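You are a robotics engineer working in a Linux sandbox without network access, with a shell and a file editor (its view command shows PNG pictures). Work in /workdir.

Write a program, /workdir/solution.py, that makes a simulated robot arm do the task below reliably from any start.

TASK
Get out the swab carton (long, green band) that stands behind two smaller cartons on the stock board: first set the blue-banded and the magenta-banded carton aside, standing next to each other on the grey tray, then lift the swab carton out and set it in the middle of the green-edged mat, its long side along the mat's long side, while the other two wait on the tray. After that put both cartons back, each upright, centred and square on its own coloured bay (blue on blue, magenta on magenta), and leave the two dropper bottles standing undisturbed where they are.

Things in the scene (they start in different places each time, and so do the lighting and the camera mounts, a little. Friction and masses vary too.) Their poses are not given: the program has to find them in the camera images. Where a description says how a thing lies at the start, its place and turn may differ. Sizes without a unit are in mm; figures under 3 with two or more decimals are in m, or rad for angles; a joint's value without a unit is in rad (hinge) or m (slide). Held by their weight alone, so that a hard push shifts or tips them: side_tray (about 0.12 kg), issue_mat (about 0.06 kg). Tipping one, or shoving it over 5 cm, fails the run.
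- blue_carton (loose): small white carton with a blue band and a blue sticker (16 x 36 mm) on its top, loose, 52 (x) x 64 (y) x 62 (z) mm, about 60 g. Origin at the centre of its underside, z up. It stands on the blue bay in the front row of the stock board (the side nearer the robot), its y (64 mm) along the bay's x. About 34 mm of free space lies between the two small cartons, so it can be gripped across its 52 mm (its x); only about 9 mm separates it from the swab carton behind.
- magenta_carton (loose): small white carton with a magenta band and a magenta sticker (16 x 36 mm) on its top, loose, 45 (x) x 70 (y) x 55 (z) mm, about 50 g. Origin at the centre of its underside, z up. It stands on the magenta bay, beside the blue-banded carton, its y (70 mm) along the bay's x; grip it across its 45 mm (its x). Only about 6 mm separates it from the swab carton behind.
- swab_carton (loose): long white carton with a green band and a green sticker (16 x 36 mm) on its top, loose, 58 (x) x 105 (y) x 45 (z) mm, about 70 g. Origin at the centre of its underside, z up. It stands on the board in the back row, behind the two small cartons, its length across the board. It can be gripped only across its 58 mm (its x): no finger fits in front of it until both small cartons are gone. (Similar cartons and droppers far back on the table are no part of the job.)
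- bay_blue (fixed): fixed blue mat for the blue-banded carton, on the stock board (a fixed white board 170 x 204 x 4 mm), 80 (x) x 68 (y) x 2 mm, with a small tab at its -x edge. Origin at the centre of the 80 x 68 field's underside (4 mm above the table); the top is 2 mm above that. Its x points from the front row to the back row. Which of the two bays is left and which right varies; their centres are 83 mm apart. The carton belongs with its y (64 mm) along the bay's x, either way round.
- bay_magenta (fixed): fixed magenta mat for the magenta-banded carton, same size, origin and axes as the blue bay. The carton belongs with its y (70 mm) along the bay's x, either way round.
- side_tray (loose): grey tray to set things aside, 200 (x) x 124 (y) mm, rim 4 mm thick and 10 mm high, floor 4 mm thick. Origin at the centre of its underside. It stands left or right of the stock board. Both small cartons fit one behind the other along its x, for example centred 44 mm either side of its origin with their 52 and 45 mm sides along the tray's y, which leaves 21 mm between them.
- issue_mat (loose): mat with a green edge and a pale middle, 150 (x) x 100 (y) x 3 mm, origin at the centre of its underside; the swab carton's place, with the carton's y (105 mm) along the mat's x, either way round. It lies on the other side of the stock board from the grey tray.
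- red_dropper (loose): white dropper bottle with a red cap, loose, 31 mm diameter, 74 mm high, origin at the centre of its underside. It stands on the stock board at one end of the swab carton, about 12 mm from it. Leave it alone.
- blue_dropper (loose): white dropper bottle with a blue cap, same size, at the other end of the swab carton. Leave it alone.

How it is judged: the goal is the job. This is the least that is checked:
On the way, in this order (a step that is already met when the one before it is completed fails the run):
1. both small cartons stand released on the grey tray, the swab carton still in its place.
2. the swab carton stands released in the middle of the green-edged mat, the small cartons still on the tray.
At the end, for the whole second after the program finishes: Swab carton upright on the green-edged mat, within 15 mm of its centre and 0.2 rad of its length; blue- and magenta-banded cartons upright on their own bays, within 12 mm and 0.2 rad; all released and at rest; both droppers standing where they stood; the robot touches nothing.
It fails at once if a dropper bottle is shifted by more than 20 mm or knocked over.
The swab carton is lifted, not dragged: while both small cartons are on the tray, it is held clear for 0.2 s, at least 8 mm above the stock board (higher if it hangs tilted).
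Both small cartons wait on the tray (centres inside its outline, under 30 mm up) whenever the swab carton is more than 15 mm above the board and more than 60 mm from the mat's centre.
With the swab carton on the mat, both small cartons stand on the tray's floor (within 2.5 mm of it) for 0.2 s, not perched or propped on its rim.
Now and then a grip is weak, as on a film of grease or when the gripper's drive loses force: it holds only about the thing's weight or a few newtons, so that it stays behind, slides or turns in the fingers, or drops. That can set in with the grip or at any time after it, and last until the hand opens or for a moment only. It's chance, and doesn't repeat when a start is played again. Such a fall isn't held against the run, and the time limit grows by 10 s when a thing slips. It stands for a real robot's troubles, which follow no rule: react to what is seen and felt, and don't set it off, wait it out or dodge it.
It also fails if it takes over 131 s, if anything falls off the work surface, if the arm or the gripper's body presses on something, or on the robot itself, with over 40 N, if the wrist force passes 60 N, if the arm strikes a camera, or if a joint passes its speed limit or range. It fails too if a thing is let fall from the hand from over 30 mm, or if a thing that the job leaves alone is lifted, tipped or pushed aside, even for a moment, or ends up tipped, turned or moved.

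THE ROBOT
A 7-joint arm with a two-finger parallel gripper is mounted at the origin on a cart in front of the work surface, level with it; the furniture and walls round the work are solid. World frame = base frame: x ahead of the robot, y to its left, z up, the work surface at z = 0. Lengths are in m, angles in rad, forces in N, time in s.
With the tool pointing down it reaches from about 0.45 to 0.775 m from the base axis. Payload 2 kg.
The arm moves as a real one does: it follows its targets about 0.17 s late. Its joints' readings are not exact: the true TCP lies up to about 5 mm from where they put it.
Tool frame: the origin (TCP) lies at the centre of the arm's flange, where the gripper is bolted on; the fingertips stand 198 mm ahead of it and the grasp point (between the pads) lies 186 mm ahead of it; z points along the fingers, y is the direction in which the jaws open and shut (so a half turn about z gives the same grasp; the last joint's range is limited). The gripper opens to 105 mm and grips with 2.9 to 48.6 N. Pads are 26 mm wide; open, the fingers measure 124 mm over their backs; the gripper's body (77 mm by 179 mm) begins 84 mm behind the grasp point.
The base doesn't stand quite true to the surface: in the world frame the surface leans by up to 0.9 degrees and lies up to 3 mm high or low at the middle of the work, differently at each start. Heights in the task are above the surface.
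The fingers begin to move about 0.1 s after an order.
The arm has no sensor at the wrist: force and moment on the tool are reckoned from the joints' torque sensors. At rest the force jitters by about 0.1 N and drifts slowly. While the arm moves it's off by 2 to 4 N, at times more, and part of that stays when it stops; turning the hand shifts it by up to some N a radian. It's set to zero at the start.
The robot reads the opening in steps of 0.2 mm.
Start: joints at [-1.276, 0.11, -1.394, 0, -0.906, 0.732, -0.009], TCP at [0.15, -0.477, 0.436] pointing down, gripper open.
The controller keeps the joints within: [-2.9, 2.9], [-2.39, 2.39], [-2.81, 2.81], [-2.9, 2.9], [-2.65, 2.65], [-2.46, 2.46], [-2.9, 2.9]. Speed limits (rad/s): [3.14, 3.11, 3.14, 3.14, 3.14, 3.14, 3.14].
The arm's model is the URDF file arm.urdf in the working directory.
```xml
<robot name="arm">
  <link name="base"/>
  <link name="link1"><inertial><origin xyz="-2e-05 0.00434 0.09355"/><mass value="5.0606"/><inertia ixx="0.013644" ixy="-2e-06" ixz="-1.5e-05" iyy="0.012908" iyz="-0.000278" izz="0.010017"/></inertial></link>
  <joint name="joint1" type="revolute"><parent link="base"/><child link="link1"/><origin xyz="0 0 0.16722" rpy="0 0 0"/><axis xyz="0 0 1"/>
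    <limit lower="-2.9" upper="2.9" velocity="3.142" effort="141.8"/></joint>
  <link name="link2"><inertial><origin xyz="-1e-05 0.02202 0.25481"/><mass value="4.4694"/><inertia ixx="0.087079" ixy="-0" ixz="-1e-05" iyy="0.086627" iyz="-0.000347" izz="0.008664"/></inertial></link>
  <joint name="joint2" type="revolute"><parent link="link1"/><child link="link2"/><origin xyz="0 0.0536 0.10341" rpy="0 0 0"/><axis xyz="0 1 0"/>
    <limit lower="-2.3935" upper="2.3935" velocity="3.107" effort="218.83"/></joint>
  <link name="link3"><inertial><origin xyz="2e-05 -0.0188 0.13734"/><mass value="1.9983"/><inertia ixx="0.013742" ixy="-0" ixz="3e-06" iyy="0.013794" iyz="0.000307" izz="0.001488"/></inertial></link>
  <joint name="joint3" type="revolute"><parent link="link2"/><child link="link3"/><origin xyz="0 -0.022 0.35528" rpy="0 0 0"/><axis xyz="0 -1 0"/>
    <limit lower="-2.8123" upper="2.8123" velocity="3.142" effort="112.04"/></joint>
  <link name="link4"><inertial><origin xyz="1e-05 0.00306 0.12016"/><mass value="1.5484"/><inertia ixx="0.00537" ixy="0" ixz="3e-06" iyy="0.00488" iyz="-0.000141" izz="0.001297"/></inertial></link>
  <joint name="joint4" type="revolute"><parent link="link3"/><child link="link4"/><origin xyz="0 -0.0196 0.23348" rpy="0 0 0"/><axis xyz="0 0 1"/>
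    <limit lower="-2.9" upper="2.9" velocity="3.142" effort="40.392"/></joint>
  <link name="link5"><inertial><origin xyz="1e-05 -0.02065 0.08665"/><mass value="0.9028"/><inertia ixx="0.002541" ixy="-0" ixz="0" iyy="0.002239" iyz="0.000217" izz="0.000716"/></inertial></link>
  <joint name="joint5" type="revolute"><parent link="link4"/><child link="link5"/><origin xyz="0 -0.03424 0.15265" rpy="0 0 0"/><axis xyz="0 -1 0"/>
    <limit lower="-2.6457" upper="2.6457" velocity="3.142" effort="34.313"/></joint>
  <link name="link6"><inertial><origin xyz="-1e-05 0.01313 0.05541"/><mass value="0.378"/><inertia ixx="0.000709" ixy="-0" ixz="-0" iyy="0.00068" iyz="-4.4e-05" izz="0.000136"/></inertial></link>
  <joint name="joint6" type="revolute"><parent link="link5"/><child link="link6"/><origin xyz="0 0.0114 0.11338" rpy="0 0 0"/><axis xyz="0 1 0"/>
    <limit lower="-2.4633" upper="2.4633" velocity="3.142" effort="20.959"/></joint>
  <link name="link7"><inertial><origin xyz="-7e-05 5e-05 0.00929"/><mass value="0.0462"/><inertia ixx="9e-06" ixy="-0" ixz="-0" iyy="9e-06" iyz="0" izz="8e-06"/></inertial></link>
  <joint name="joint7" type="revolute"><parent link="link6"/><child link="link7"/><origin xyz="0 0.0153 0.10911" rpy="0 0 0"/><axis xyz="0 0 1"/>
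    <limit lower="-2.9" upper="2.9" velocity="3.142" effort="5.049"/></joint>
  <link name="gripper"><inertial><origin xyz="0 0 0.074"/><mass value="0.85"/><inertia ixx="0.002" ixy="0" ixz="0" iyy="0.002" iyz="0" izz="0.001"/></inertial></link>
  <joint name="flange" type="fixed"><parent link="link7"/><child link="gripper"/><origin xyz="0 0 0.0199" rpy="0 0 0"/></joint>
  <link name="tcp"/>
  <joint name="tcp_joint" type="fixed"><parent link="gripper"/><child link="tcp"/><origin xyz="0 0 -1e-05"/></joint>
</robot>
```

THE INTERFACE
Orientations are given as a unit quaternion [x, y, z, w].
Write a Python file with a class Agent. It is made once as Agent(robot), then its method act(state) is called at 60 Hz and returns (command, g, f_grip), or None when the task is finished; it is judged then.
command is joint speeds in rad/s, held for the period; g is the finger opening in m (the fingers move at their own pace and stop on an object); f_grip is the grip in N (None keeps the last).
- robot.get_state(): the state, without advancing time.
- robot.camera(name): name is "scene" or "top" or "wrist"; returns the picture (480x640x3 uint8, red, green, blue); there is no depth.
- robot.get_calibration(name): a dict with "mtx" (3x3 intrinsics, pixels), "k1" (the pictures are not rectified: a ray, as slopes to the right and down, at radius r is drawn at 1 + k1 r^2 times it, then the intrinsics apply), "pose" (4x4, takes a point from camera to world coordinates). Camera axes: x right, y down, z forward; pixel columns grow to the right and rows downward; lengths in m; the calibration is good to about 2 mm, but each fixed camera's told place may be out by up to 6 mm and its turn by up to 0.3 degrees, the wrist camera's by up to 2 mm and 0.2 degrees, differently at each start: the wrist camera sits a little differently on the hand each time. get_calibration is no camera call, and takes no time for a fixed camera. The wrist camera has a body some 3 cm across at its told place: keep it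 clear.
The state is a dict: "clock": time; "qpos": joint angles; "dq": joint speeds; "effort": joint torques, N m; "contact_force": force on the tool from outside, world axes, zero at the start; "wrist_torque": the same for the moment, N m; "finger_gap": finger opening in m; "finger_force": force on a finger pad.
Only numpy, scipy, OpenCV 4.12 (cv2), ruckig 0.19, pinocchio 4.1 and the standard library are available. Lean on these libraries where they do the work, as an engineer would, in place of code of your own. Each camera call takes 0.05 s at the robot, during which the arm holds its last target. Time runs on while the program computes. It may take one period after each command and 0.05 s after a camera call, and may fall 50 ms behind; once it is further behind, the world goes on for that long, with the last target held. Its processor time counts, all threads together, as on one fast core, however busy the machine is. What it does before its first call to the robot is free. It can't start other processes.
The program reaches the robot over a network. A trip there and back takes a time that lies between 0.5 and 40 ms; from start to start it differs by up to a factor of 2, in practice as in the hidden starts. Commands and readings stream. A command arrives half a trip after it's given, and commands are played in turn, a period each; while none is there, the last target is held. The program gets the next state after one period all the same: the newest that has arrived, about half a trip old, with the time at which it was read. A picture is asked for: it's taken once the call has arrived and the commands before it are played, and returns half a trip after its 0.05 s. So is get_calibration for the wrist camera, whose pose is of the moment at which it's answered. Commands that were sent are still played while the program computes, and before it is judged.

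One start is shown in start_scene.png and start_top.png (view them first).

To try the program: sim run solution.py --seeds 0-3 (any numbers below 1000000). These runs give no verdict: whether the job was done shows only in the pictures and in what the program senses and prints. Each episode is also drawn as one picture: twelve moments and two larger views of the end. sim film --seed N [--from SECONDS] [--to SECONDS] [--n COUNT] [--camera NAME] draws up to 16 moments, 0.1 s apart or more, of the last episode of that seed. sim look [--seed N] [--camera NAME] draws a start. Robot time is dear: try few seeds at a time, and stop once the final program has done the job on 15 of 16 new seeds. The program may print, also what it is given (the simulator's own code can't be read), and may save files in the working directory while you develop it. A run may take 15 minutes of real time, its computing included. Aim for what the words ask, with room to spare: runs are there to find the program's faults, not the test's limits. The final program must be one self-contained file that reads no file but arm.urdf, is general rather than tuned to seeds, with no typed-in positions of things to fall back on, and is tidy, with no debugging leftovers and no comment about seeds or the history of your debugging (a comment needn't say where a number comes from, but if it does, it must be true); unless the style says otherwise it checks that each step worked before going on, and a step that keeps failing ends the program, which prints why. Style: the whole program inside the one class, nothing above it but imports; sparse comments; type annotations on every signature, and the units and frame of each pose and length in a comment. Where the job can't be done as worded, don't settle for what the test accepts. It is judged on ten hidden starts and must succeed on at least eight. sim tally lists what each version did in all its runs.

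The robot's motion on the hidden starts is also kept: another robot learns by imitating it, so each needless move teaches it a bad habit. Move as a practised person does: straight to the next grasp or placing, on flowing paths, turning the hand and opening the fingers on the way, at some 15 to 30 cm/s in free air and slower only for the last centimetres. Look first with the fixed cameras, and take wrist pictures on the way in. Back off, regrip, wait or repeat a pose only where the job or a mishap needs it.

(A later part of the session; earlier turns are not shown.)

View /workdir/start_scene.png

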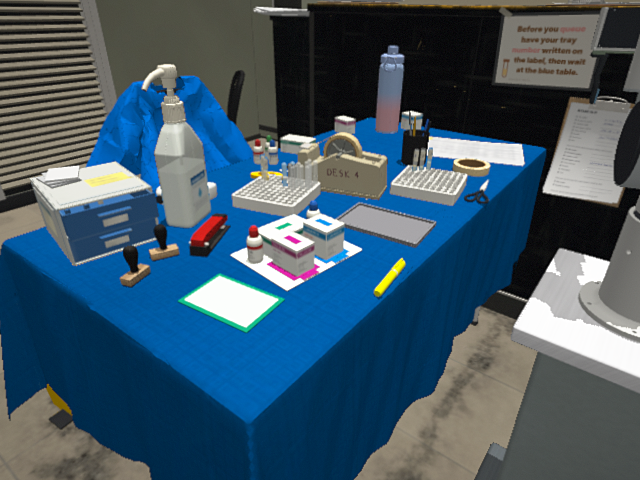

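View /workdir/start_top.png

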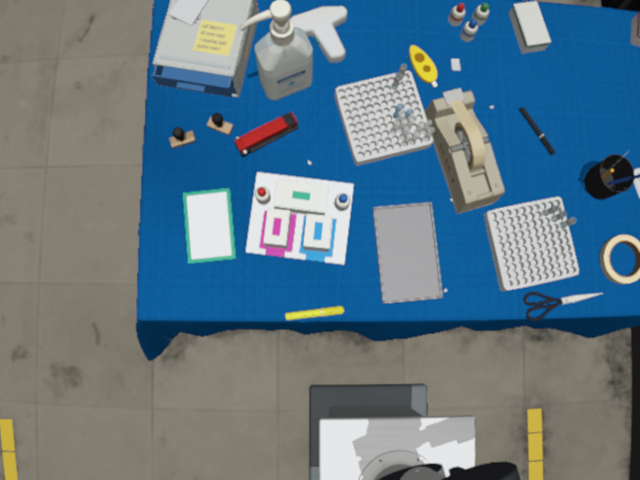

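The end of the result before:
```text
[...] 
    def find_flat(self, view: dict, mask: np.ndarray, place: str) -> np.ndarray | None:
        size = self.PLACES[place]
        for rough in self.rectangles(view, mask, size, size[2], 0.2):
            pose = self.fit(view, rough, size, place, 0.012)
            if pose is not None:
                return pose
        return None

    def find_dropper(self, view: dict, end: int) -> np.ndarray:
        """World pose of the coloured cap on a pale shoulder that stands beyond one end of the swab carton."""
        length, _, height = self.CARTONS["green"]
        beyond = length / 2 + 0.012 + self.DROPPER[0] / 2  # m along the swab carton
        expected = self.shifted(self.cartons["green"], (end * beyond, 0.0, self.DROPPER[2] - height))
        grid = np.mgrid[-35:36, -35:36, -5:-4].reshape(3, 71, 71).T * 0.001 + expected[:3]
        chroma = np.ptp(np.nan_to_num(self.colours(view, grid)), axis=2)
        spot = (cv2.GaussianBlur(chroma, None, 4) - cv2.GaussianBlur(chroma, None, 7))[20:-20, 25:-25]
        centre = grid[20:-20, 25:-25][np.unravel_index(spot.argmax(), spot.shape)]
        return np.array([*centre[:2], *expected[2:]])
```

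```bash
cd /workdir; python3 - <<'E'
s=open('solution.py').read()
def R(a,b):
    global s
    assert s.count(a)==1,(a,s.count(a)); s=s.replace(a,b)
R('''        # Joint 6 is redundant and keeps its starting angle.
''','''        # Joint 6 is redundant: it bends further at long reach, which keeps the elbow from straightening.
        joints[5] = self.wrist_bend + 14.0 * np.clip(np.hypot(*pose[:2]) - 0.58, 0.0, 0.22) ** 2
''')
R('''commanded angles, rad
''','''commanded angles, rad
        self.wrist_bend = self.joints[5]  # rad
''')
R('''        for _ in range(self.TRIES):
            view = self.look("top")
            self.cartons = {name: self.find_carton(view, name, self.BOARD_TOP + self.PLACES.get(name, [0.0])[-1] + size[2])
                            for name, size in self.CARTONS.items()}
''','''        """Finds everything in the top view; each bay is first taken to lie under its carton."""
        tops = {name: self.BOARD_TOP + size[2] + (self.PLACES[name][2] if name in self.PLACES else 0.0)
                for name, size in self.CARTONS.items()}  # m, world z
        for _ in range(self.TRIES):
            view = self.look("top")
            self.cartons = {name: self.find_carton(view, name, top) for name, top in tops.items()}
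''')
a=s.index('        print(f"{name} carton: {np.hypot');b=s.index("    def transfer(")
s=s[:a]+'''        distance, turn = np.hypot(*error[:2]), abs(error[3])  # m, rad
        print(f"{name} carton: {distance * 1000:.0f} mm and {turn:.2f} rad from its place ({place})")
        return distance < (0.010 if place == "tray" else 0.008) and turn < 0.10

'''+s[b:]
s=s.replace("stands_on","check_placing")
R("    # Length, width, height [m] in each thing's own frame.","    # Length, width, height [m] in each thing's own frame. Cartons and bays go by their colours.")
R("# hand pose to which","# world hand pose to which")
R("    class Failure(Exception):\n        pass",'    class Failure(Exception):\n        """A step did not work."""')
open('solution.py','w').write(s)
import pickle,numpy as np
from solution import Agent
D=pickle.load(open('data/p_106301635.pkl','rb'))
class Rb:
    def get_state(s): return D['st']
    def get_calibration(s,n): return D[n][1]
np.set_printoptions(precision=2,suppress=True)
for g in ([.62,.46,.04,0,0],[.64,.5,.04,0,0],[.64,.5,.1,0,0],[.56,.46,.25,0,0],[.37,0,.11,0,0]):
    a=Agent(Rb());s0=a.origin
    for p in a.bezier(np.array([s0,[.55,-.2,.2,0,0],g]),200): a.joints=a.solve_joints(p)
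    print(g,a.joints,np.abs(a.pose_of(a.hand_frame(a.joints))-g).max().round(4))
E
sed -i s/stands_on/check_placing/g wrap.txt; awk 'length>120' solution.py; sim run solution.py --seeds 200-207
```

```text
[0.62, 0.46, 0.04, 0, 0] [ 0.63  0.95 -0.85 -0.   -0.1   1.25  0.63] 0.0
[0.64, 0.5, 0.04, 0, 0] [ 0.66  1.11 -0.61 -0.   -0.02  1.41  0.66] 0.0
[0.64, 0.5, 0.1, 0, 0] [ 0.66  1.08 -0.49 -0.   -0.15  1.41  0.66] 0.0
[0.56, 0.46, 0.25, 0, 0] [ 0.68  0.81 -0.48 -0.   -0.83  1.02  0.68] 0.0
[0.37, 0, 0.11, 0, 0] [-0.01 -0.22 -2.07  0.   -0.56  0.73 -0.01] 0.0
seed 200: ran (36.38 s)
  peaks (forces smoothed over 0.04 s; joint_speed as a share of its limit): {'wrist_N': 17.25, 'joint_speed': 0.4}
  printed:
    blue carton: 2 mm and 0.01 rad from its place (tray)
    magenta carton: 2 mm and 0.01 rad from its place (tray)
    green carton: 0 mm and 0.00 rad from its place (mat)
    magenta carton: 2 mm and 0.01 rad from its place (magenta)
    blue carton: 1 mm and 0.01 rad from its place (blue)
seed 201: ran (39.01 s)
  peaks (forces smoothed over 0.04 s; joint_speed as a share of its limit): {'wrist_N': 20.54, 'joint_speed': 0.39}
  printed:
    blue carton: 2 mm and 0.00 rad from its place (tray)
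    magenta carton: 2 mm and 0.00 rad from its place (tray)
    green carton: 2 mm and 0.00 rad from its place (mat)
    magenta carton: 1 mm and 0.00 rad from its place (magenta)
    blue carton: 1 mm and 0.00 rad from its place (blue)
seed 202: ran (38.14 s)
  peaks (forces smoothed over 0.04 s; joint_speed as a share of its limit): {'wrist_N': 20.88, 'joint_speed': 0.38}
  printed:
    magenta carton: 2 mm and 0.00 rad from its place (tray)
    blue carton: 2 mm and 0.01 rad from its place (tray)
    green carton: 2 mm and 0.00 rad from its place (mat)
    blue carton: 1 mm and 0.00 rad from its place (blue)
    magenta carton: 2 mm and 0.01 rad from its place (magenta)
seed 203: ran (1.58 s)
  peaks (forces smoothed over 0.04 s; joint_speed as a share of its limit): {'wrist_N': 0.03, 'joint_speed': 0.0}
  printed:
    Stopped: not found in the top view: tray
seed 204: ran (39.92 s)
  peaks (forces smoothed over 0.04 s; joint_speed as a share of its limit): {'wrist_N': 16.64, 'joint_speed': 0.41}
  printed:
    magenta carton: 1 mm and 0.00 rad from its place (tray)
    blue carton: 3 mm and 0.00 rad from its place (tray)
    green carton: 2 mm and 0.00 rad from its place (mat)
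    blue carton: 1 mm and 0.00 rad from its place (blue)
    magenta carton: 3 mm and 0.00 rad from its place (magenta)
seed 205: ran (39.89 s)
  peaks (forces smoothed over 0.04 s; joint_speed as a share of its limit): {'wrist_N': 21.15, 'joint_speed': 0.38}
  printed:
    magenta carton: 1 mm and 0.01 rad from its place (tray)
    blue carton: it slipped out of the fingers
    blue carton: 265 mm and 0.07 rad from its place (tray)
    blue carton: 1 mm and 0.00 rad from its place (tray)
    green carton: 2 mm and 0.00 rad from its place (mat)
    blue carton: 2 mm and 0.00 rad from its place (blue)
    magenta carton: 2 mm and 0.00 rad from its place (magenta)
seed 206: ran (37.5 s)
  peaks (forces smoothed over 0.04 s; joint_speed as a share of its limit): {'wrist_N': 13.29, 'joint_speed': 0.37}
  printed:
    magenta carton: 2 mm and 0.00 rad from its place (tray)
    blue carton: 1 mm and 0.00 rad from its place (tray)
    green carton: 1 mm and 0.00 rad from its place (mat)
    blue carton: 1 mm and 0.00 rad from its place (blue)
    magenta carton: 2 mm and 0.00 rad from its place (magenta)
seed 207: ran (36.8 s)
  peaks (forces smoothed over 0.04 s; joint_speed as a share of its limit): {'wrist_N': 10.68, 'joint_speed': 0.38}
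  printed:
    magenta carton: 2 mm and 0.01 rad from its place (tray)
    blue carton: 2 mm and 0.01 rad from its place (tray)
    green carton: 2 mm and 0.00 rad from its place (mat)
    blue carton: 3 mm and 0.00 rad from its place (blue)
    magenta carton: 3 mm and 0.00 rad from its place (magenta)
seed 200 drawn, picture: /workdir/pics/film_32_200.png
seed 201 drawn, picture: /workdir/pics/film_32_201.png
seed 202 drawn, picture: /workdir/pics/film_32_202.png
seed 204 drawn, picture: /workdir/pics/film_32_204.png
seed 205 drawn, picture: /workdir/pics/film_32_205.png
seed 206 drawn, picture: /workdir/pics/film_32_206.png
seed 207 drawn, picture: /workdir/pics/film_32_207.png
8 run
```

```bash
cd /workdir; sim run probe.py --seeds 203 >/dev/null; cp $(ls -t data/p_*|head -1) data/p203.pkl; for s in $(seq 50 149); do cp $(sim look --seed $s --camera top | cut -d' ' -f2) tops/$s.png; done; sed -i 's/range(50)/range(150)/' t3.py; python3 t3.py | grep not; python3 - <<'E'
import pickle,cv2,numpy as np
from solution import Agent
a=Agent.__new__(Agent);D=pickle.load(open('data/p203.pkl','rb'))
v=dict(D['top'][1],name='top',image=D['top'][0]);m=a.plain_grey_mask(v)
r=a.rectangles(v,m,a.PLACES['tray'],.01,.2);print(r,[a.fit(v,x,a.PLACES['tray'],'tray',.012) for x in r])
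cv2.imwrite('m.png',np.hstack([v['image'][...,::-1],cv2.cvtColor(m,8)]))
E
```

View /workdir/m.png

```text
117 not found in the top view: tray
[] []
```

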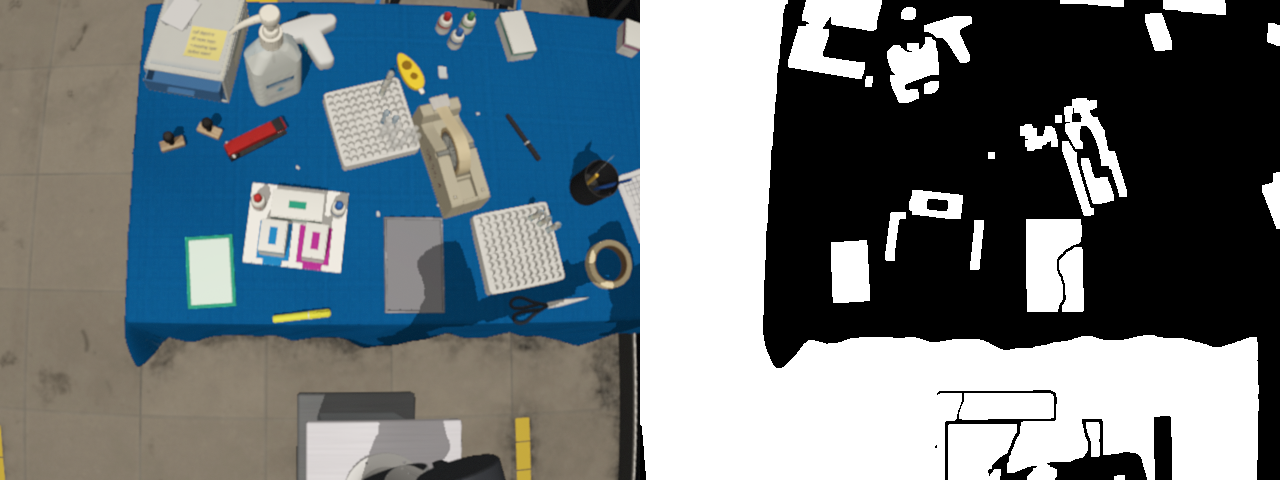

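```bash
cd /workdir; python3 - <<'E'
s=open('solution.py').read()
def R(a,b):
    global s
    assert s.count(a)==1,(a,s.count(a)); s=s.replace(a,b)
def B(x,y,t):
    global s
    a=s.index(x);b=s.index(y,a);s=s[:a]+t+s[b:]
B("    def plain_grey_mask(","    def rectangles(",'''    def grey_masks(view: dict) -> list[np.ndarray]:
        """Grey areas: whole, which bridges shadows, then cut along edges, which parts touching things."""
        smooth = cv2.GaussianBlur(view["image"], (3, 3), 0)
        grey = cv2.inRange(cv2.cvtColor(smooth, cv2.COLOR_RGB2HSV), (0, 0, 35), (180, 80, 255))
        plain = cv2.inRange(cv2.morphologyEx(smooth, cv2.MORPH_GRADIENT, np.ones((3, 3))), (0, 0, 0), (30, 30, 30))
        return [cv2.morphologyEx(mask, cv2.MORPH_OPEN, np.ones((9, 9))) for mask in (grey, grey & plain)]

''')
R("self.plain_grey_mask(view)","self.grey_masks(view)");R('self.hue_mask(view, "green"), "mat"','[self.hue_mask(view, "green")], "mat"')
B("    def find_flat(","    def find_dropper(",'''    def find_flat(self, view: dict, masks: list[np.ndarray], place: str) -> np.ndarray | None:
        """World pose of the tray or the mat."""
        size = self.PLACES[place]
        for mask in masks:
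            for rough in self.rectangles(view, mask, size, size[2], 0.2):
                pose = self.fit(view, rough, size, place, 0.012)
                if pose is not None:
                    return pose
        return None

''')
open('solution.py','w').write(s)
E
cat > t5.py <<'E'
import pickle,cv2,numpy as np
from solution import Agent
np.set_printoptions(precision=1,suppress=True,linewidth=200)
a=Agent.__new__(Agent);rng=np.random.default_rng(0)
def run(I,D):
    a.look=lambda c:dict(D['top'][1],name='top',image=I);a.survey()
    return np.array([*a.cartons.values(),a.places['tray'],a.places['mat'],*sorted(a.droppers,key=lambda p:p[1])])
D=pickle.load(open('data/p203.pkl','rb'));print(run(D['top'][0],D)[3]*1e3)
D=pickle.load(open('data/p_106666213.pkl','rb'));E=[];Y=[]
for k in range(150):
    I=cv2.imread(f'tops/{k}.png')[...,::-1].copy()
    try:p=run(I,D)
    except Exception as e: print(k,'plain',e);continue
    for j in range(2):
        m=cv2.resize(rng.normal(size=(10,14)),(640,480),interpolation=cv2.INTER_CUBIC)>0
        J=(I*(1-.5*cv2.GaussianBlur(m*1.,None,1))[...,None]).astype(np.uint8)
        try:q=run(J,D)
        except Exception as e: print(k,'shadow',e);continue
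        E.append(a.apart(p,q)*1e3);Y.append(np.abs((p-q)[:,3]+np.pi/2)%np.pi-np.pi/2)
print(np.max(E,0),np.percentile(E,95,axis=0),np.degrees(np.percentile(np.abs(Y),99,axis=0)))
E
python3 t5.py; python3 t3.py | grep not
```

```text
[471.  -55.1  10.   -1.1  -0. ]
21 shadow not found in the top view: tray
62 shadow not found in the top view: tray
80 shadow not found in the top view: tray
86 shadow not found in the top view: tray
124 shadow not found in the top view: tray
124 shadow not found in the top view: tray
128 shadow not found in the top view: tray
134 shadow not found in the top view: tray
134 shadow not found in the top view: tray
141 shadow not found in the top view: tray
141 shadow not found in the top view: tray
145 shadow not found in the top view: tray
[  0.6   0.6   0.5 231.7   0.7   3.    2.2] [0.2 0.3 0.2 0.3 0.2 1.4 1.4] [0.8 0.8 0.8 0.2 0.2 0.8 0.8]
```

```bash
cd /workdir; python3 - <<'E'
s=open('solution.py').read()
def B(x,y,t):
    global s
    a=s.index(x);b=s.index(y,a);s=s[:a]+t+s[b:]
B("    @staticmethod\n    def grey_masks(","    def rectangles(","")
B('            self.places = {"tray"','            missing =','            self.places = {"tray": self.find_tray(view), "mat": self.find_mat(view)}\n')
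B("    def find_flat(","    def find_dropper(",'''    def find_mat(self, view: dict) -> np.ndarray | None:
        """World pose of the mat, from its green edge."""
        size = self.PLACES["mat"]
        found = self.rectangles(view, "green", size, size[2], 0.2)
        return self.fit(view, found[0], size, "mat", 0.012) if found else None

    def find_tray(self, view: dict) -> np.ndarray | None:
        """World pose at which the tray's outline has the most grey inside and the least round it."""
        size, cell = self.PLACES["tray"], 0.004  # m
        ground = np.stack(np.meshgrid(np.arange(0.3, 0.85, cell), np.arange(-0.7, 0.7, cell), size[2]), -1)[:, :, 0]
        rgb = self.colours(view, ground)
        grey = (rgb.min(axis=2) > 0.72 * rgb.max(axis=2)).astype(np.float32)
        in_reach = np.abs(np.linalg.norm(ground[..., :2], axis=2) - 0.59) < 0.19
        axis = np.arange(-34, 35) * cell
        matches = []
        for yaw in np.radians(np.arange(-90, 90, 4)):
            local = (axis + 1j * axis[:, None]) * np.exp(-1j * yaw)
            outside = np.maximum(np.abs(local.real) - size[0] / 2, np.abs(local.imag) - size[1] / 2)
            field, ring = outside < 0, (outside >= 0) & (outside < 0.012)
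            score = cv2.filter2D(grey, -1, field / field.sum() - ring / ring.sum()) * in_reach
            matches.append((score.max(), *ground.reshape(-1, 3)[score.argmax()], yaw, 0.0))
        score, *rough = max(matches)
        return self.fit(view, np.array(rough), size, "tray", 0.012) if score > 0.55 else None

''')
B("    def hue_mask(","        for index, contour",'''    def rectangles(self, view: dict, colour: str, size: tuple, height: float, slack: float) -> list[np.ndarray]:
        """Rough world poses of the blobs within reach that have a size [m] at a world height [m], best first."""
        low, high = self.HUES[colour]
        mask = cv2.inRange(cv2.cvtColor(view["image"], cv2.COLOR_RGB2HSV), (low, 60, 35), (high, 255, 255))
        contours, tree = cv2.findContours(mask, cv2.RETR_CCOMP, cv2.CHAIN_APPROX_SIMPLE)
        found = []
''')
s=s.replace("self.hue_mask(view, name)","name")
open('solution.py','w').write(s)
open('sol_dbg.py','w').write(s.replace("        score, *rough = max(matches)\n","        score, *rough = max(matches)\n        self.sc=(score,max([m[0] for m in matches if np.hypot(m[1]-rough[0],m[2]-rough[1])>.08]+[0]))\n"))
E
sed -i 's/from solution/import time;S=[]\nfrom sol_dbg/; s/;a.survey()/;t=time.process_time();a.survey();S.append((*a.sc,time.process_time()-t))/' t5.py; echo 'print(np.min(S,0)*100,np.max(S,0)*100)' >> t5.py; python3 t5.py; awk 'length>120' solution.py
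```

```text
[470.9 -55.2  10.  -10.7   0. ]
[0.6 0.6 0.5 2.  0.7 3.  2.2] [0.3 0.3 0.2 0.2 0.2 1.4 1.4] [0.8 0.8 0.8 0.2 0.2 0.8 0.8]
[87.7 62.4 16.8] [97.7 69.5 19.4]
```

```bash
cd /workdir; sed -i 's/score > 0.55/score > 0.75/' solution.py; sim run solution.py --seeds 300-307 > f1.txt; grep -v drawn f1.txt | sed 's/(forces.*limit)//; s/ from its place//' | grep -v printed
```

```text
seed 300: ran (37.72 s, 0.19 s of it while the program computed)
  peaks : {'wrist_N': 17.07, 'joint_speed': 0.4}
    magenta carton: 1 mm and 0.00 rad (tray)
    blue carton: 1 mm and 0.01 rad (tray)
    green carton: 3 mm and 0.00 rad (mat)
    blue carton: 1 mm and 0.01 rad (blue)
    magenta carton: 2 mm and 0.00 rad (magenta)
seed 301: ran (36.63 s, 0.18 s of it while the program computed)
  peaks : {'wrist_N': 13.55, 'joint_speed': 0.39}
    magenta carton: 1 mm and 0.01 rad (tray)
    blue carton: 2 mm and 0.00 rad (tray)
    green carton: 4 mm and 0.01 rad (mat)
    blue carton: 2 mm and 0.00 rad (blue)
    magenta carton: 3 mm and 0.01 rad (magenta)
seed 302: ran (39.33 s, 0.19 s of it while the program computed)
  peaks : {'wrist_N': 16.15, 'joint_speed': 0.39}
    blue carton: 3 mm and 0.00 rad (tray)
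    magenta carton: 2 mm and 0.00 rad (tray)
    green carton: 3 mm and 0.00 rad (mat)
    magenta carton: 2 mm and 0.00 rad (magenta)
    blue carton: 1 mm and 0.01 rad (blue)
seed 303: ran (40.19 s, 0.18 s of it while the program computed)
  peaks : {'wrist_N': 19.86, 'joint_speed': 0.4}
    magenta carton: 1 mm and 0.01 rad (tray)
    blue carton: 1 mm and 0.01 rad (tray)
    green carton: 2 mm and 0.00 rad (mat)
    blue carton: 2 mm and 0.00 rad (blue)
    magenta carton: 1 mm and 0.01 rad (magenta)
seed 304: ran (38.99 s, 0.17 s of it while the program computed)
  peaks : {'wrist_N': 20.97, 'joint_speed': 0.4}
    magenta carton: 2 mm and 0.00 rad (tray)
    blue carton: 1 mm and 0.00 rad (tray)
    green carton: 3 mm and 0.00 rad (mat)
    blue carton: 1 mm and 0.00 rad (blue)
    magenta carton: 1 mm and 0.00 rad (magenta)
seed 305: ran (38.99 s, 0.19 s of it while the program computed)
  peaks : {'wrist_N': 16.87, 'joint_speed': 0.4}
    magenta carton: 2 mm and 0.00 rad (tray)
    blue carton: 2 mm and 0.01 rad (tray)
    green carton: 2 mm and 0.00 rad (mat)
    blue carton: 1 mm and 0.00 rad (blue)
    magenta carton: 2 mm and 0.00 rad (magenta)
seed 306: ran (38.08 s, 0.2 s of it while the program computed)
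  peaks : {'wrist_N': 14.77, 'joint_speed': 0.35}
    magenta carton: 0 mm and 0.00 rad (tray)
    blue carton: 0 mm and 0.00 rad (tray)
    green carton: 4 mm and 0.00 rad (mat)
    blue carton: 2 mm and 0.00 rad (blue)
    magenta carton: 2 mm and 0.00 rad (magenta)
seed 307: ran (39.34 s, 0.2 s of it while the program computed)
  peaks : {'wrist_N': 16.79, 'joint_speed': 0.4}
    magenta carton: 3 mm and 0.01 rad (tray)
    blue carton: 2 mm and 0.01 rad (tray)
    green carton: 3 mm and 0.00 rad (mat)
    blue carton: 3 mm and 0.00 rad (blue)
    magenta carton: 3 mm and 0.01 rad (magenta)
8 run
```

```bash
cd /workdir; sim run solution.py --seeds 308-315 > f2.txt; grep -v drawn f2.txt | sed 's/(forces.*limit)//; s/ from its place//' | grep -v printed; python3 - <<'E'
import re,cv2,numpy as np
F=re.findall(r'picture: (\S+)',open('f1.txt').read()+open('f2.txt').read());print(len(F))
T=[]
for f in F:
    I=cv2.imread(f)[675:];t=np.hstack([cv2.resize(I[:300,:600],(400,200)),cv2.resize(I[130:300,720:1060],(500,250))[25:225]]);cv2.putText(t,f[-7:-4],(5,20),0,.7,(0,0,255),2);T.append(t)
cv2.imwrite('m.png',np.vstack([np.hstack(T[i:i+2]) for i in range(0,len(T)-1,2)]))
E
```

View /workdir/m.png

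```text
seed 308: ran (37.89 s, 0.21 s of it while the program computed)
  peaks : {'wrist_N': 20.45, 'joint_speed': 0.39}
    blue carton: 2 mm and 0.00 rad (tray)
    magenta carton: 3 mm and 0.00 rad (tray)
    green carton: 3 mm and 0.00 rad (mat)
    magenta carton: 2 mm and 0.00 rad (magenta)
    blue carton: 2 mm and 0.00 rad (blue)
seed 309: ran (41.11 s, 0.19 s of it while the program computed)
  peaks : {'wrist_N': 16.32, 'joint_speed': 0.41}
    blue carton: 2 mm and 0.00 rad (tray)
    magenta carton: 3 mm and 0.00 rad (tray)
    green carton: 3 mm and 0.00 rad (mat)
    magenta carton: 2 mm and 0.00 rad (magenta)
    blue carton: 2 mm and 0.00 rad (blue)
seed 310: ran (38.59 s, 0.2 s of it while the program computed)
  peaks : {'wrist_N': 18.03, 'joint_speed': 0.4}
    blue carton: 1 mm and 0.00 rad (tray)
    magenta carton: 1 mm and 0.00 rad (tray)
    green carton: 1 mm and 0.00 rad (mat)
    magenta carton: 2 mm and 0.00 rad (magenta)
    blue carton: 1 mm and 0.01 rad (blue)
seed 311: ran (38.21 s, 0.18 s of it while the program computed)
  peaks : {'wrist_N': 20.08, 'joint_speed': 0.41}
    blue carton: 2 mm and 0.00 rad (tray)
    magenta carton: 2 mm and 0.01 rad (tray)
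    green carton: 2 mm and 0.00 rad (mat)
    magenta carton: 1 mm and 0.01 rad (magenta)
    blue carton: 2 mm and 0.00 rad (blue)
seed 312: ran (38.13 s, 0.19 s of it while the program computed)
  peaks : {'wrist_N': 20.18, 'joint_speed': 0.39}
    blue carton: 1 mm and 0.00 rad (tray)
    magenta carton: 1 mm and 0.00 rad (tray)
    green carton: 2 mm and 0.00 rad (mat)
    magenta carton: 1 mm and 0.00 rad (magenta)
    blue carton: 1 mm and 0.00 rad (blue)
seed 313: ran (40.04 s, 0.18 s of it while the program computed)
  peaks : {'wrist_N': 22.1, 'joint_speed': 0.42}
    magenta carton: 1 mm and 0.00 rad (tray)
    blue carton: 3 mm and 0.00 rad (tray)
    green carton: 1 mm and 0.00 rad (mat)
    blue carton: 1 mm and 0.00 rad (blue)
    magenta carton: 2 mm and 0.00 rad (magenta)
seed 314: ran (37.17 s, 0.21 s of it while the program computed)
  peaks : {'wrist_N': 22.98, 'joint_speed': 0.36}
    blue carton: 2 mm and 0.00 rad (tray)
    magenta carton: 0 mm and 0.00 rad (tray)
    green carton: 2 mm and 0.00 rad (mat)
    magenta carton: 1 mm and 0.00 rad (magenta)
    blue carton: 2 mm and 0.01 rad (blue)
seed 315: ran (37.21 s, 0.19 s of it while the program computed)
  peaks : {'wrist_N': 14.84, 'joint_speed': 0.39}
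    blue carton: 1 mm and 0.00 rad (tray)
    magenta carton: 0 mm and 0.00 rad (tray)
    green carton: 1 mm and 0.00 rad (mat)
    magenta carton: 1 mm and 0.01 rad (magenta)
    blue carton: 1 mm and 0.00 rad (blue)
8 run
16
```

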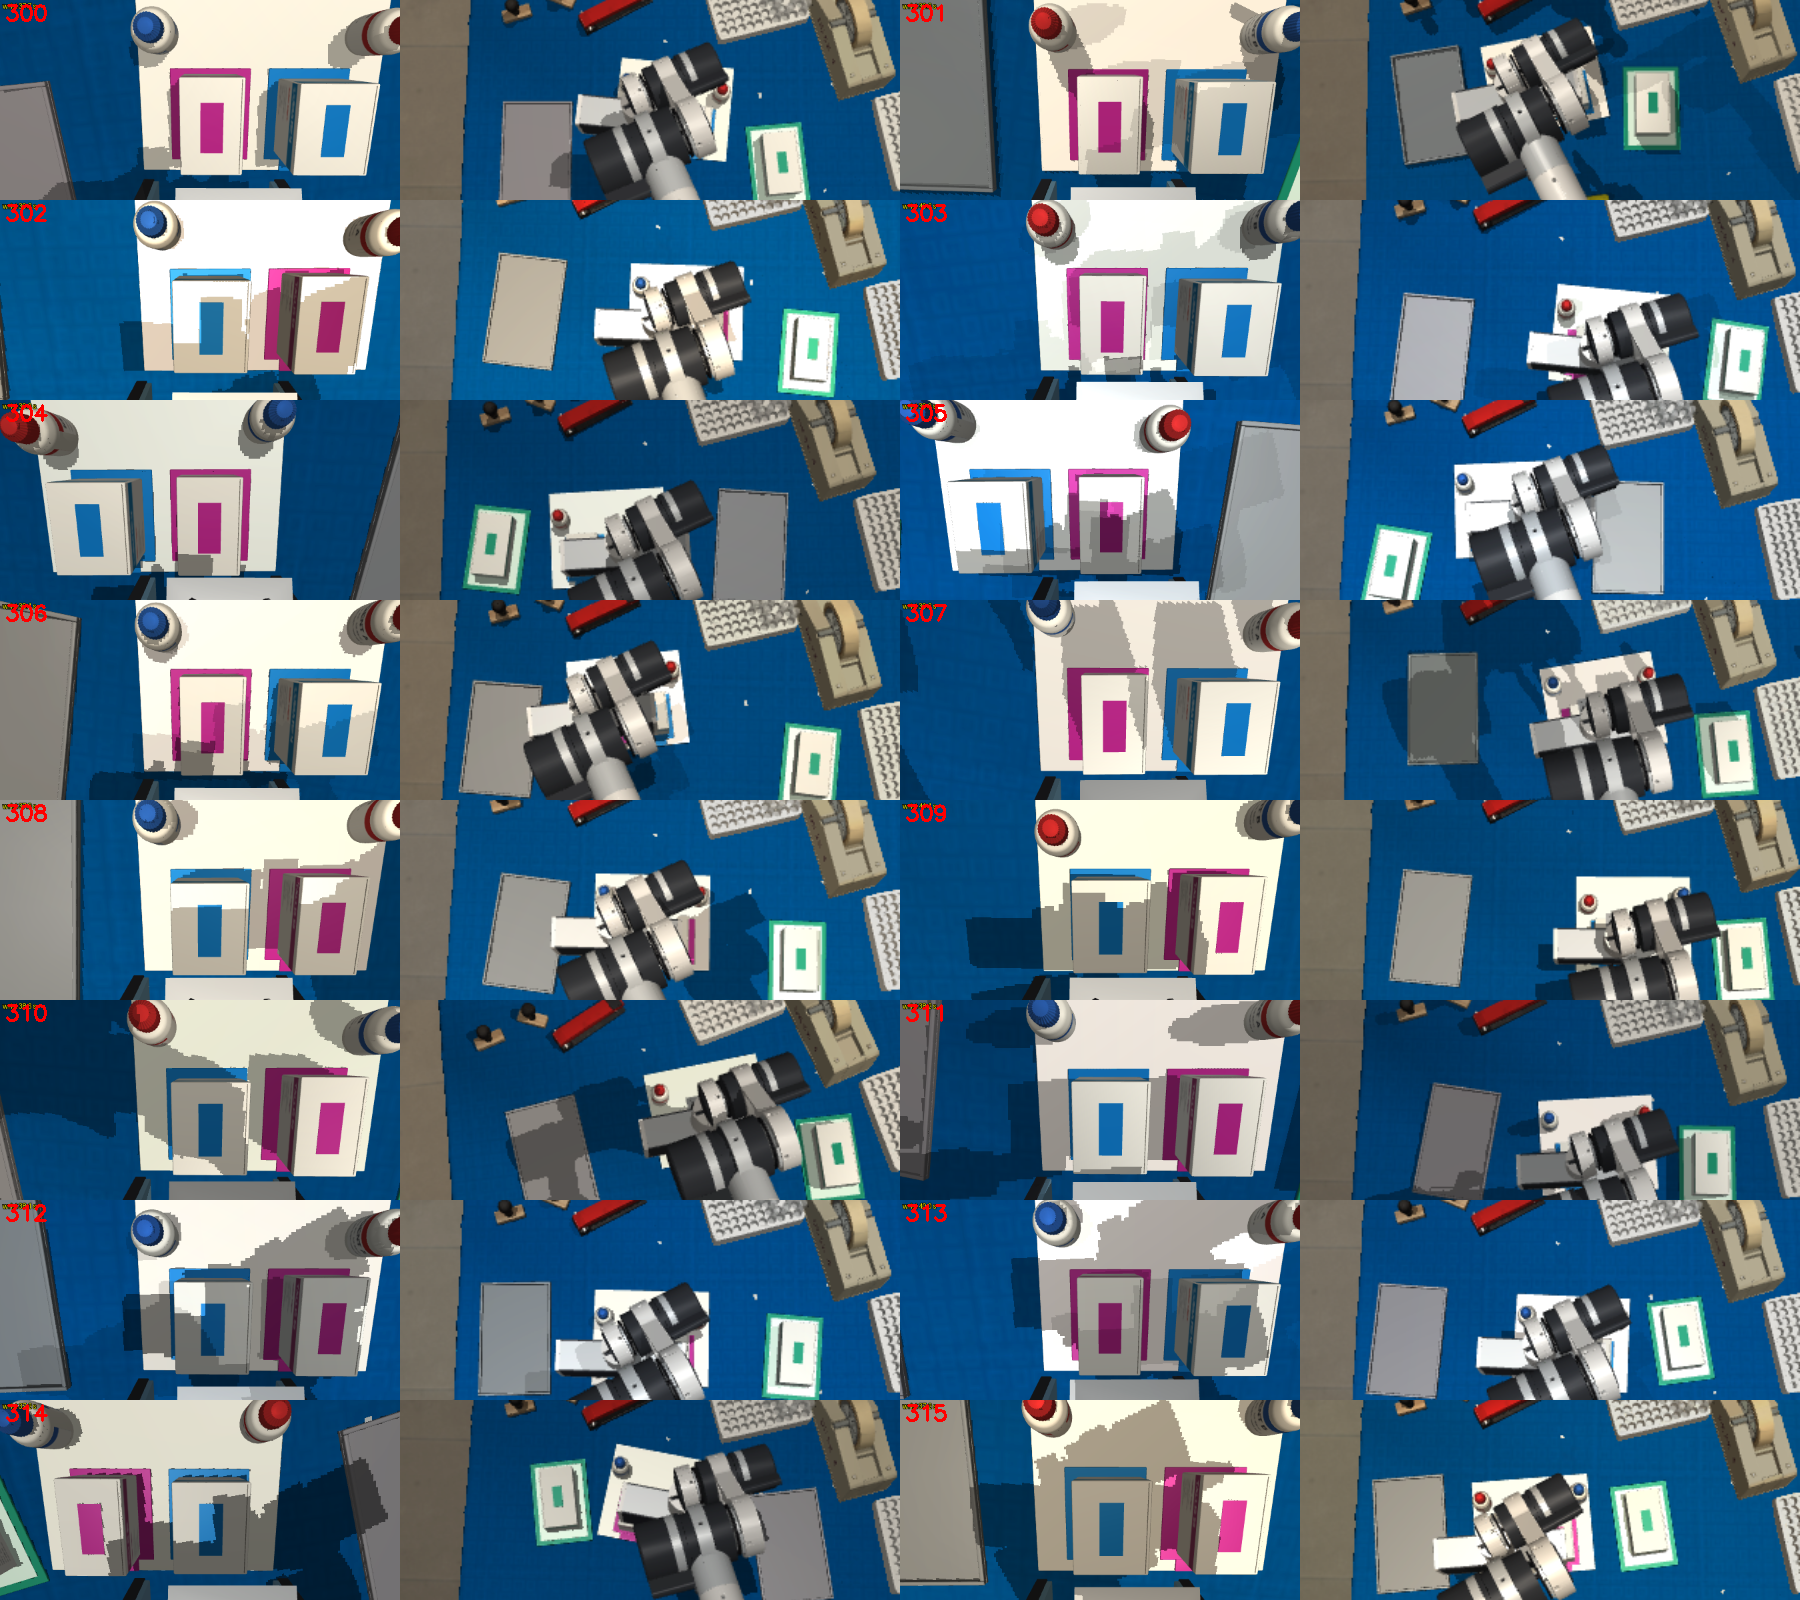

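```bash
cd /workdir; python3 - <<'E'
import subprocess,cv2,numpy as np
T=[]
for s in range(300,316):
    I=cv2.imread(subprocess.run(f'sim film --seed {s} --n 2 --camera scene',shell=True,capture_output=True,text=True).stdout.split()[-1])
    h=I.shape[0];w=h*4//3
    a,b=[cv2.Canny(cv2.resize(x,(640,480)),80,160)[150:370,100:480] for x in (I[:,:w],I[:,w:2*w])]
    T.append(cv2.resize(np.dstack([b,b,a]),None,fx=1.3,fy=1.3))
print(I.shape);cv2.imwrite('m.png',np.vstack([np.hstack(T[i:i+4]) for i in range(0,16,4)]))
E
sim tally; mkdir -p dev; mv dev*.py probe.py sol_dbg.py t?.py [klv].py *.txt tops data m2.png dev/; ls
```

View /workdir/m.png

```text
(450, 1200, 3)
version 1, probe.py: 3 runs, on seeds 0-1,203; peak wrist force 0 N, highest fall 0 mm, largest shift of a thing to be left alone 0 mm
version 2, dev.py: 1 runs, on seeds 0; peak wrist force 5 N, highest fall 0 mm, largest shift of a thing to be left alone 0 mm
version 3, dev.py: 1 runs, on seeds 0; peak wrist force 22 N, highest fall 0 mm, largest shift of a thing to be left alone 12 mm
version 4, dev.py: 4 runs, on seeds 6-7,14,36; peak wrist force 19 N, highest fall 0 mm, largest shift of a thing to be left alone 0 mm
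version 5, devf.py: 3 runs, on seeds 1,25,39; peak wrist force 61 N, highest fall 27 mm, largest shift of a thing to be left alone 0 mm
version 6, devf.py: 2 runs, on seeds 25,39; peak wrist force 16 N, highest fall 19 mm, largest shift of a thing to be left alone 0 mm
version 7, devf2.py: 1 runs, on seeds 1; peak wrist force 61 N, highest fall 23 mm, largest shift of a thing to be left alone 0 mm
version 8, dev.py: 8 runs, on seeds 100-107; peak wrist force 60 N, highest fall 0 mm, largest shift of a thing to be left alone 0 mm
version 9, dev.py: 2 runs, on seeds 100,105; peak wrist force 18 N, highest fall 0 mm, largest shift of a thing to be left alone 0 mm
version 10, solution.py: 8 runs, on seeds 200-207; peak wrist force 21 N, highest fall 0 mm, largest shift of a thing to be left alone 0 mm
version 11, solution.py as it stands: 16 runs, on seeds 300-315; peak wrist force 23 N, highest fall 0 mm, largest shift of a thing to be left alone 0 mm
arm.urdf
dev
m.png
pics
solution.py
start_scene.png
start_top.png
```

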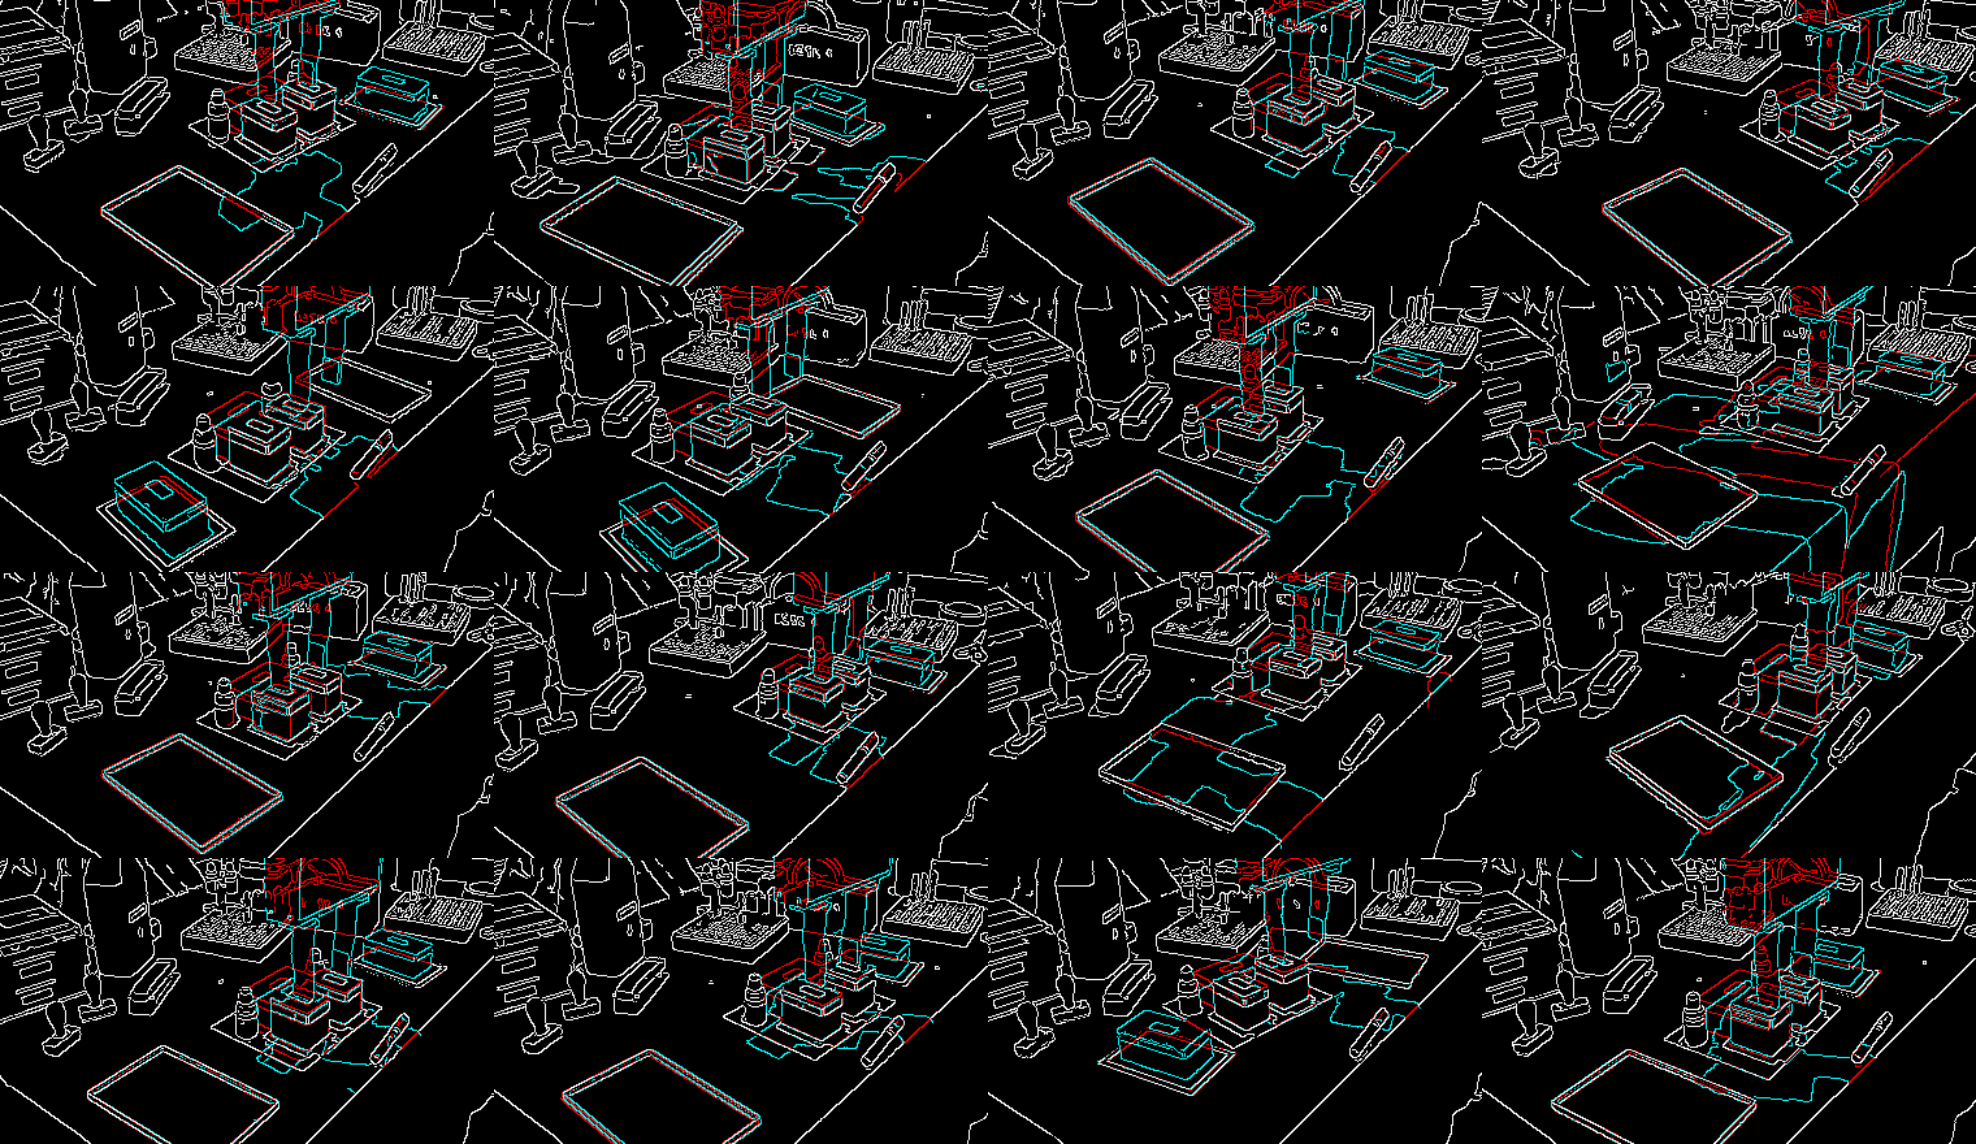

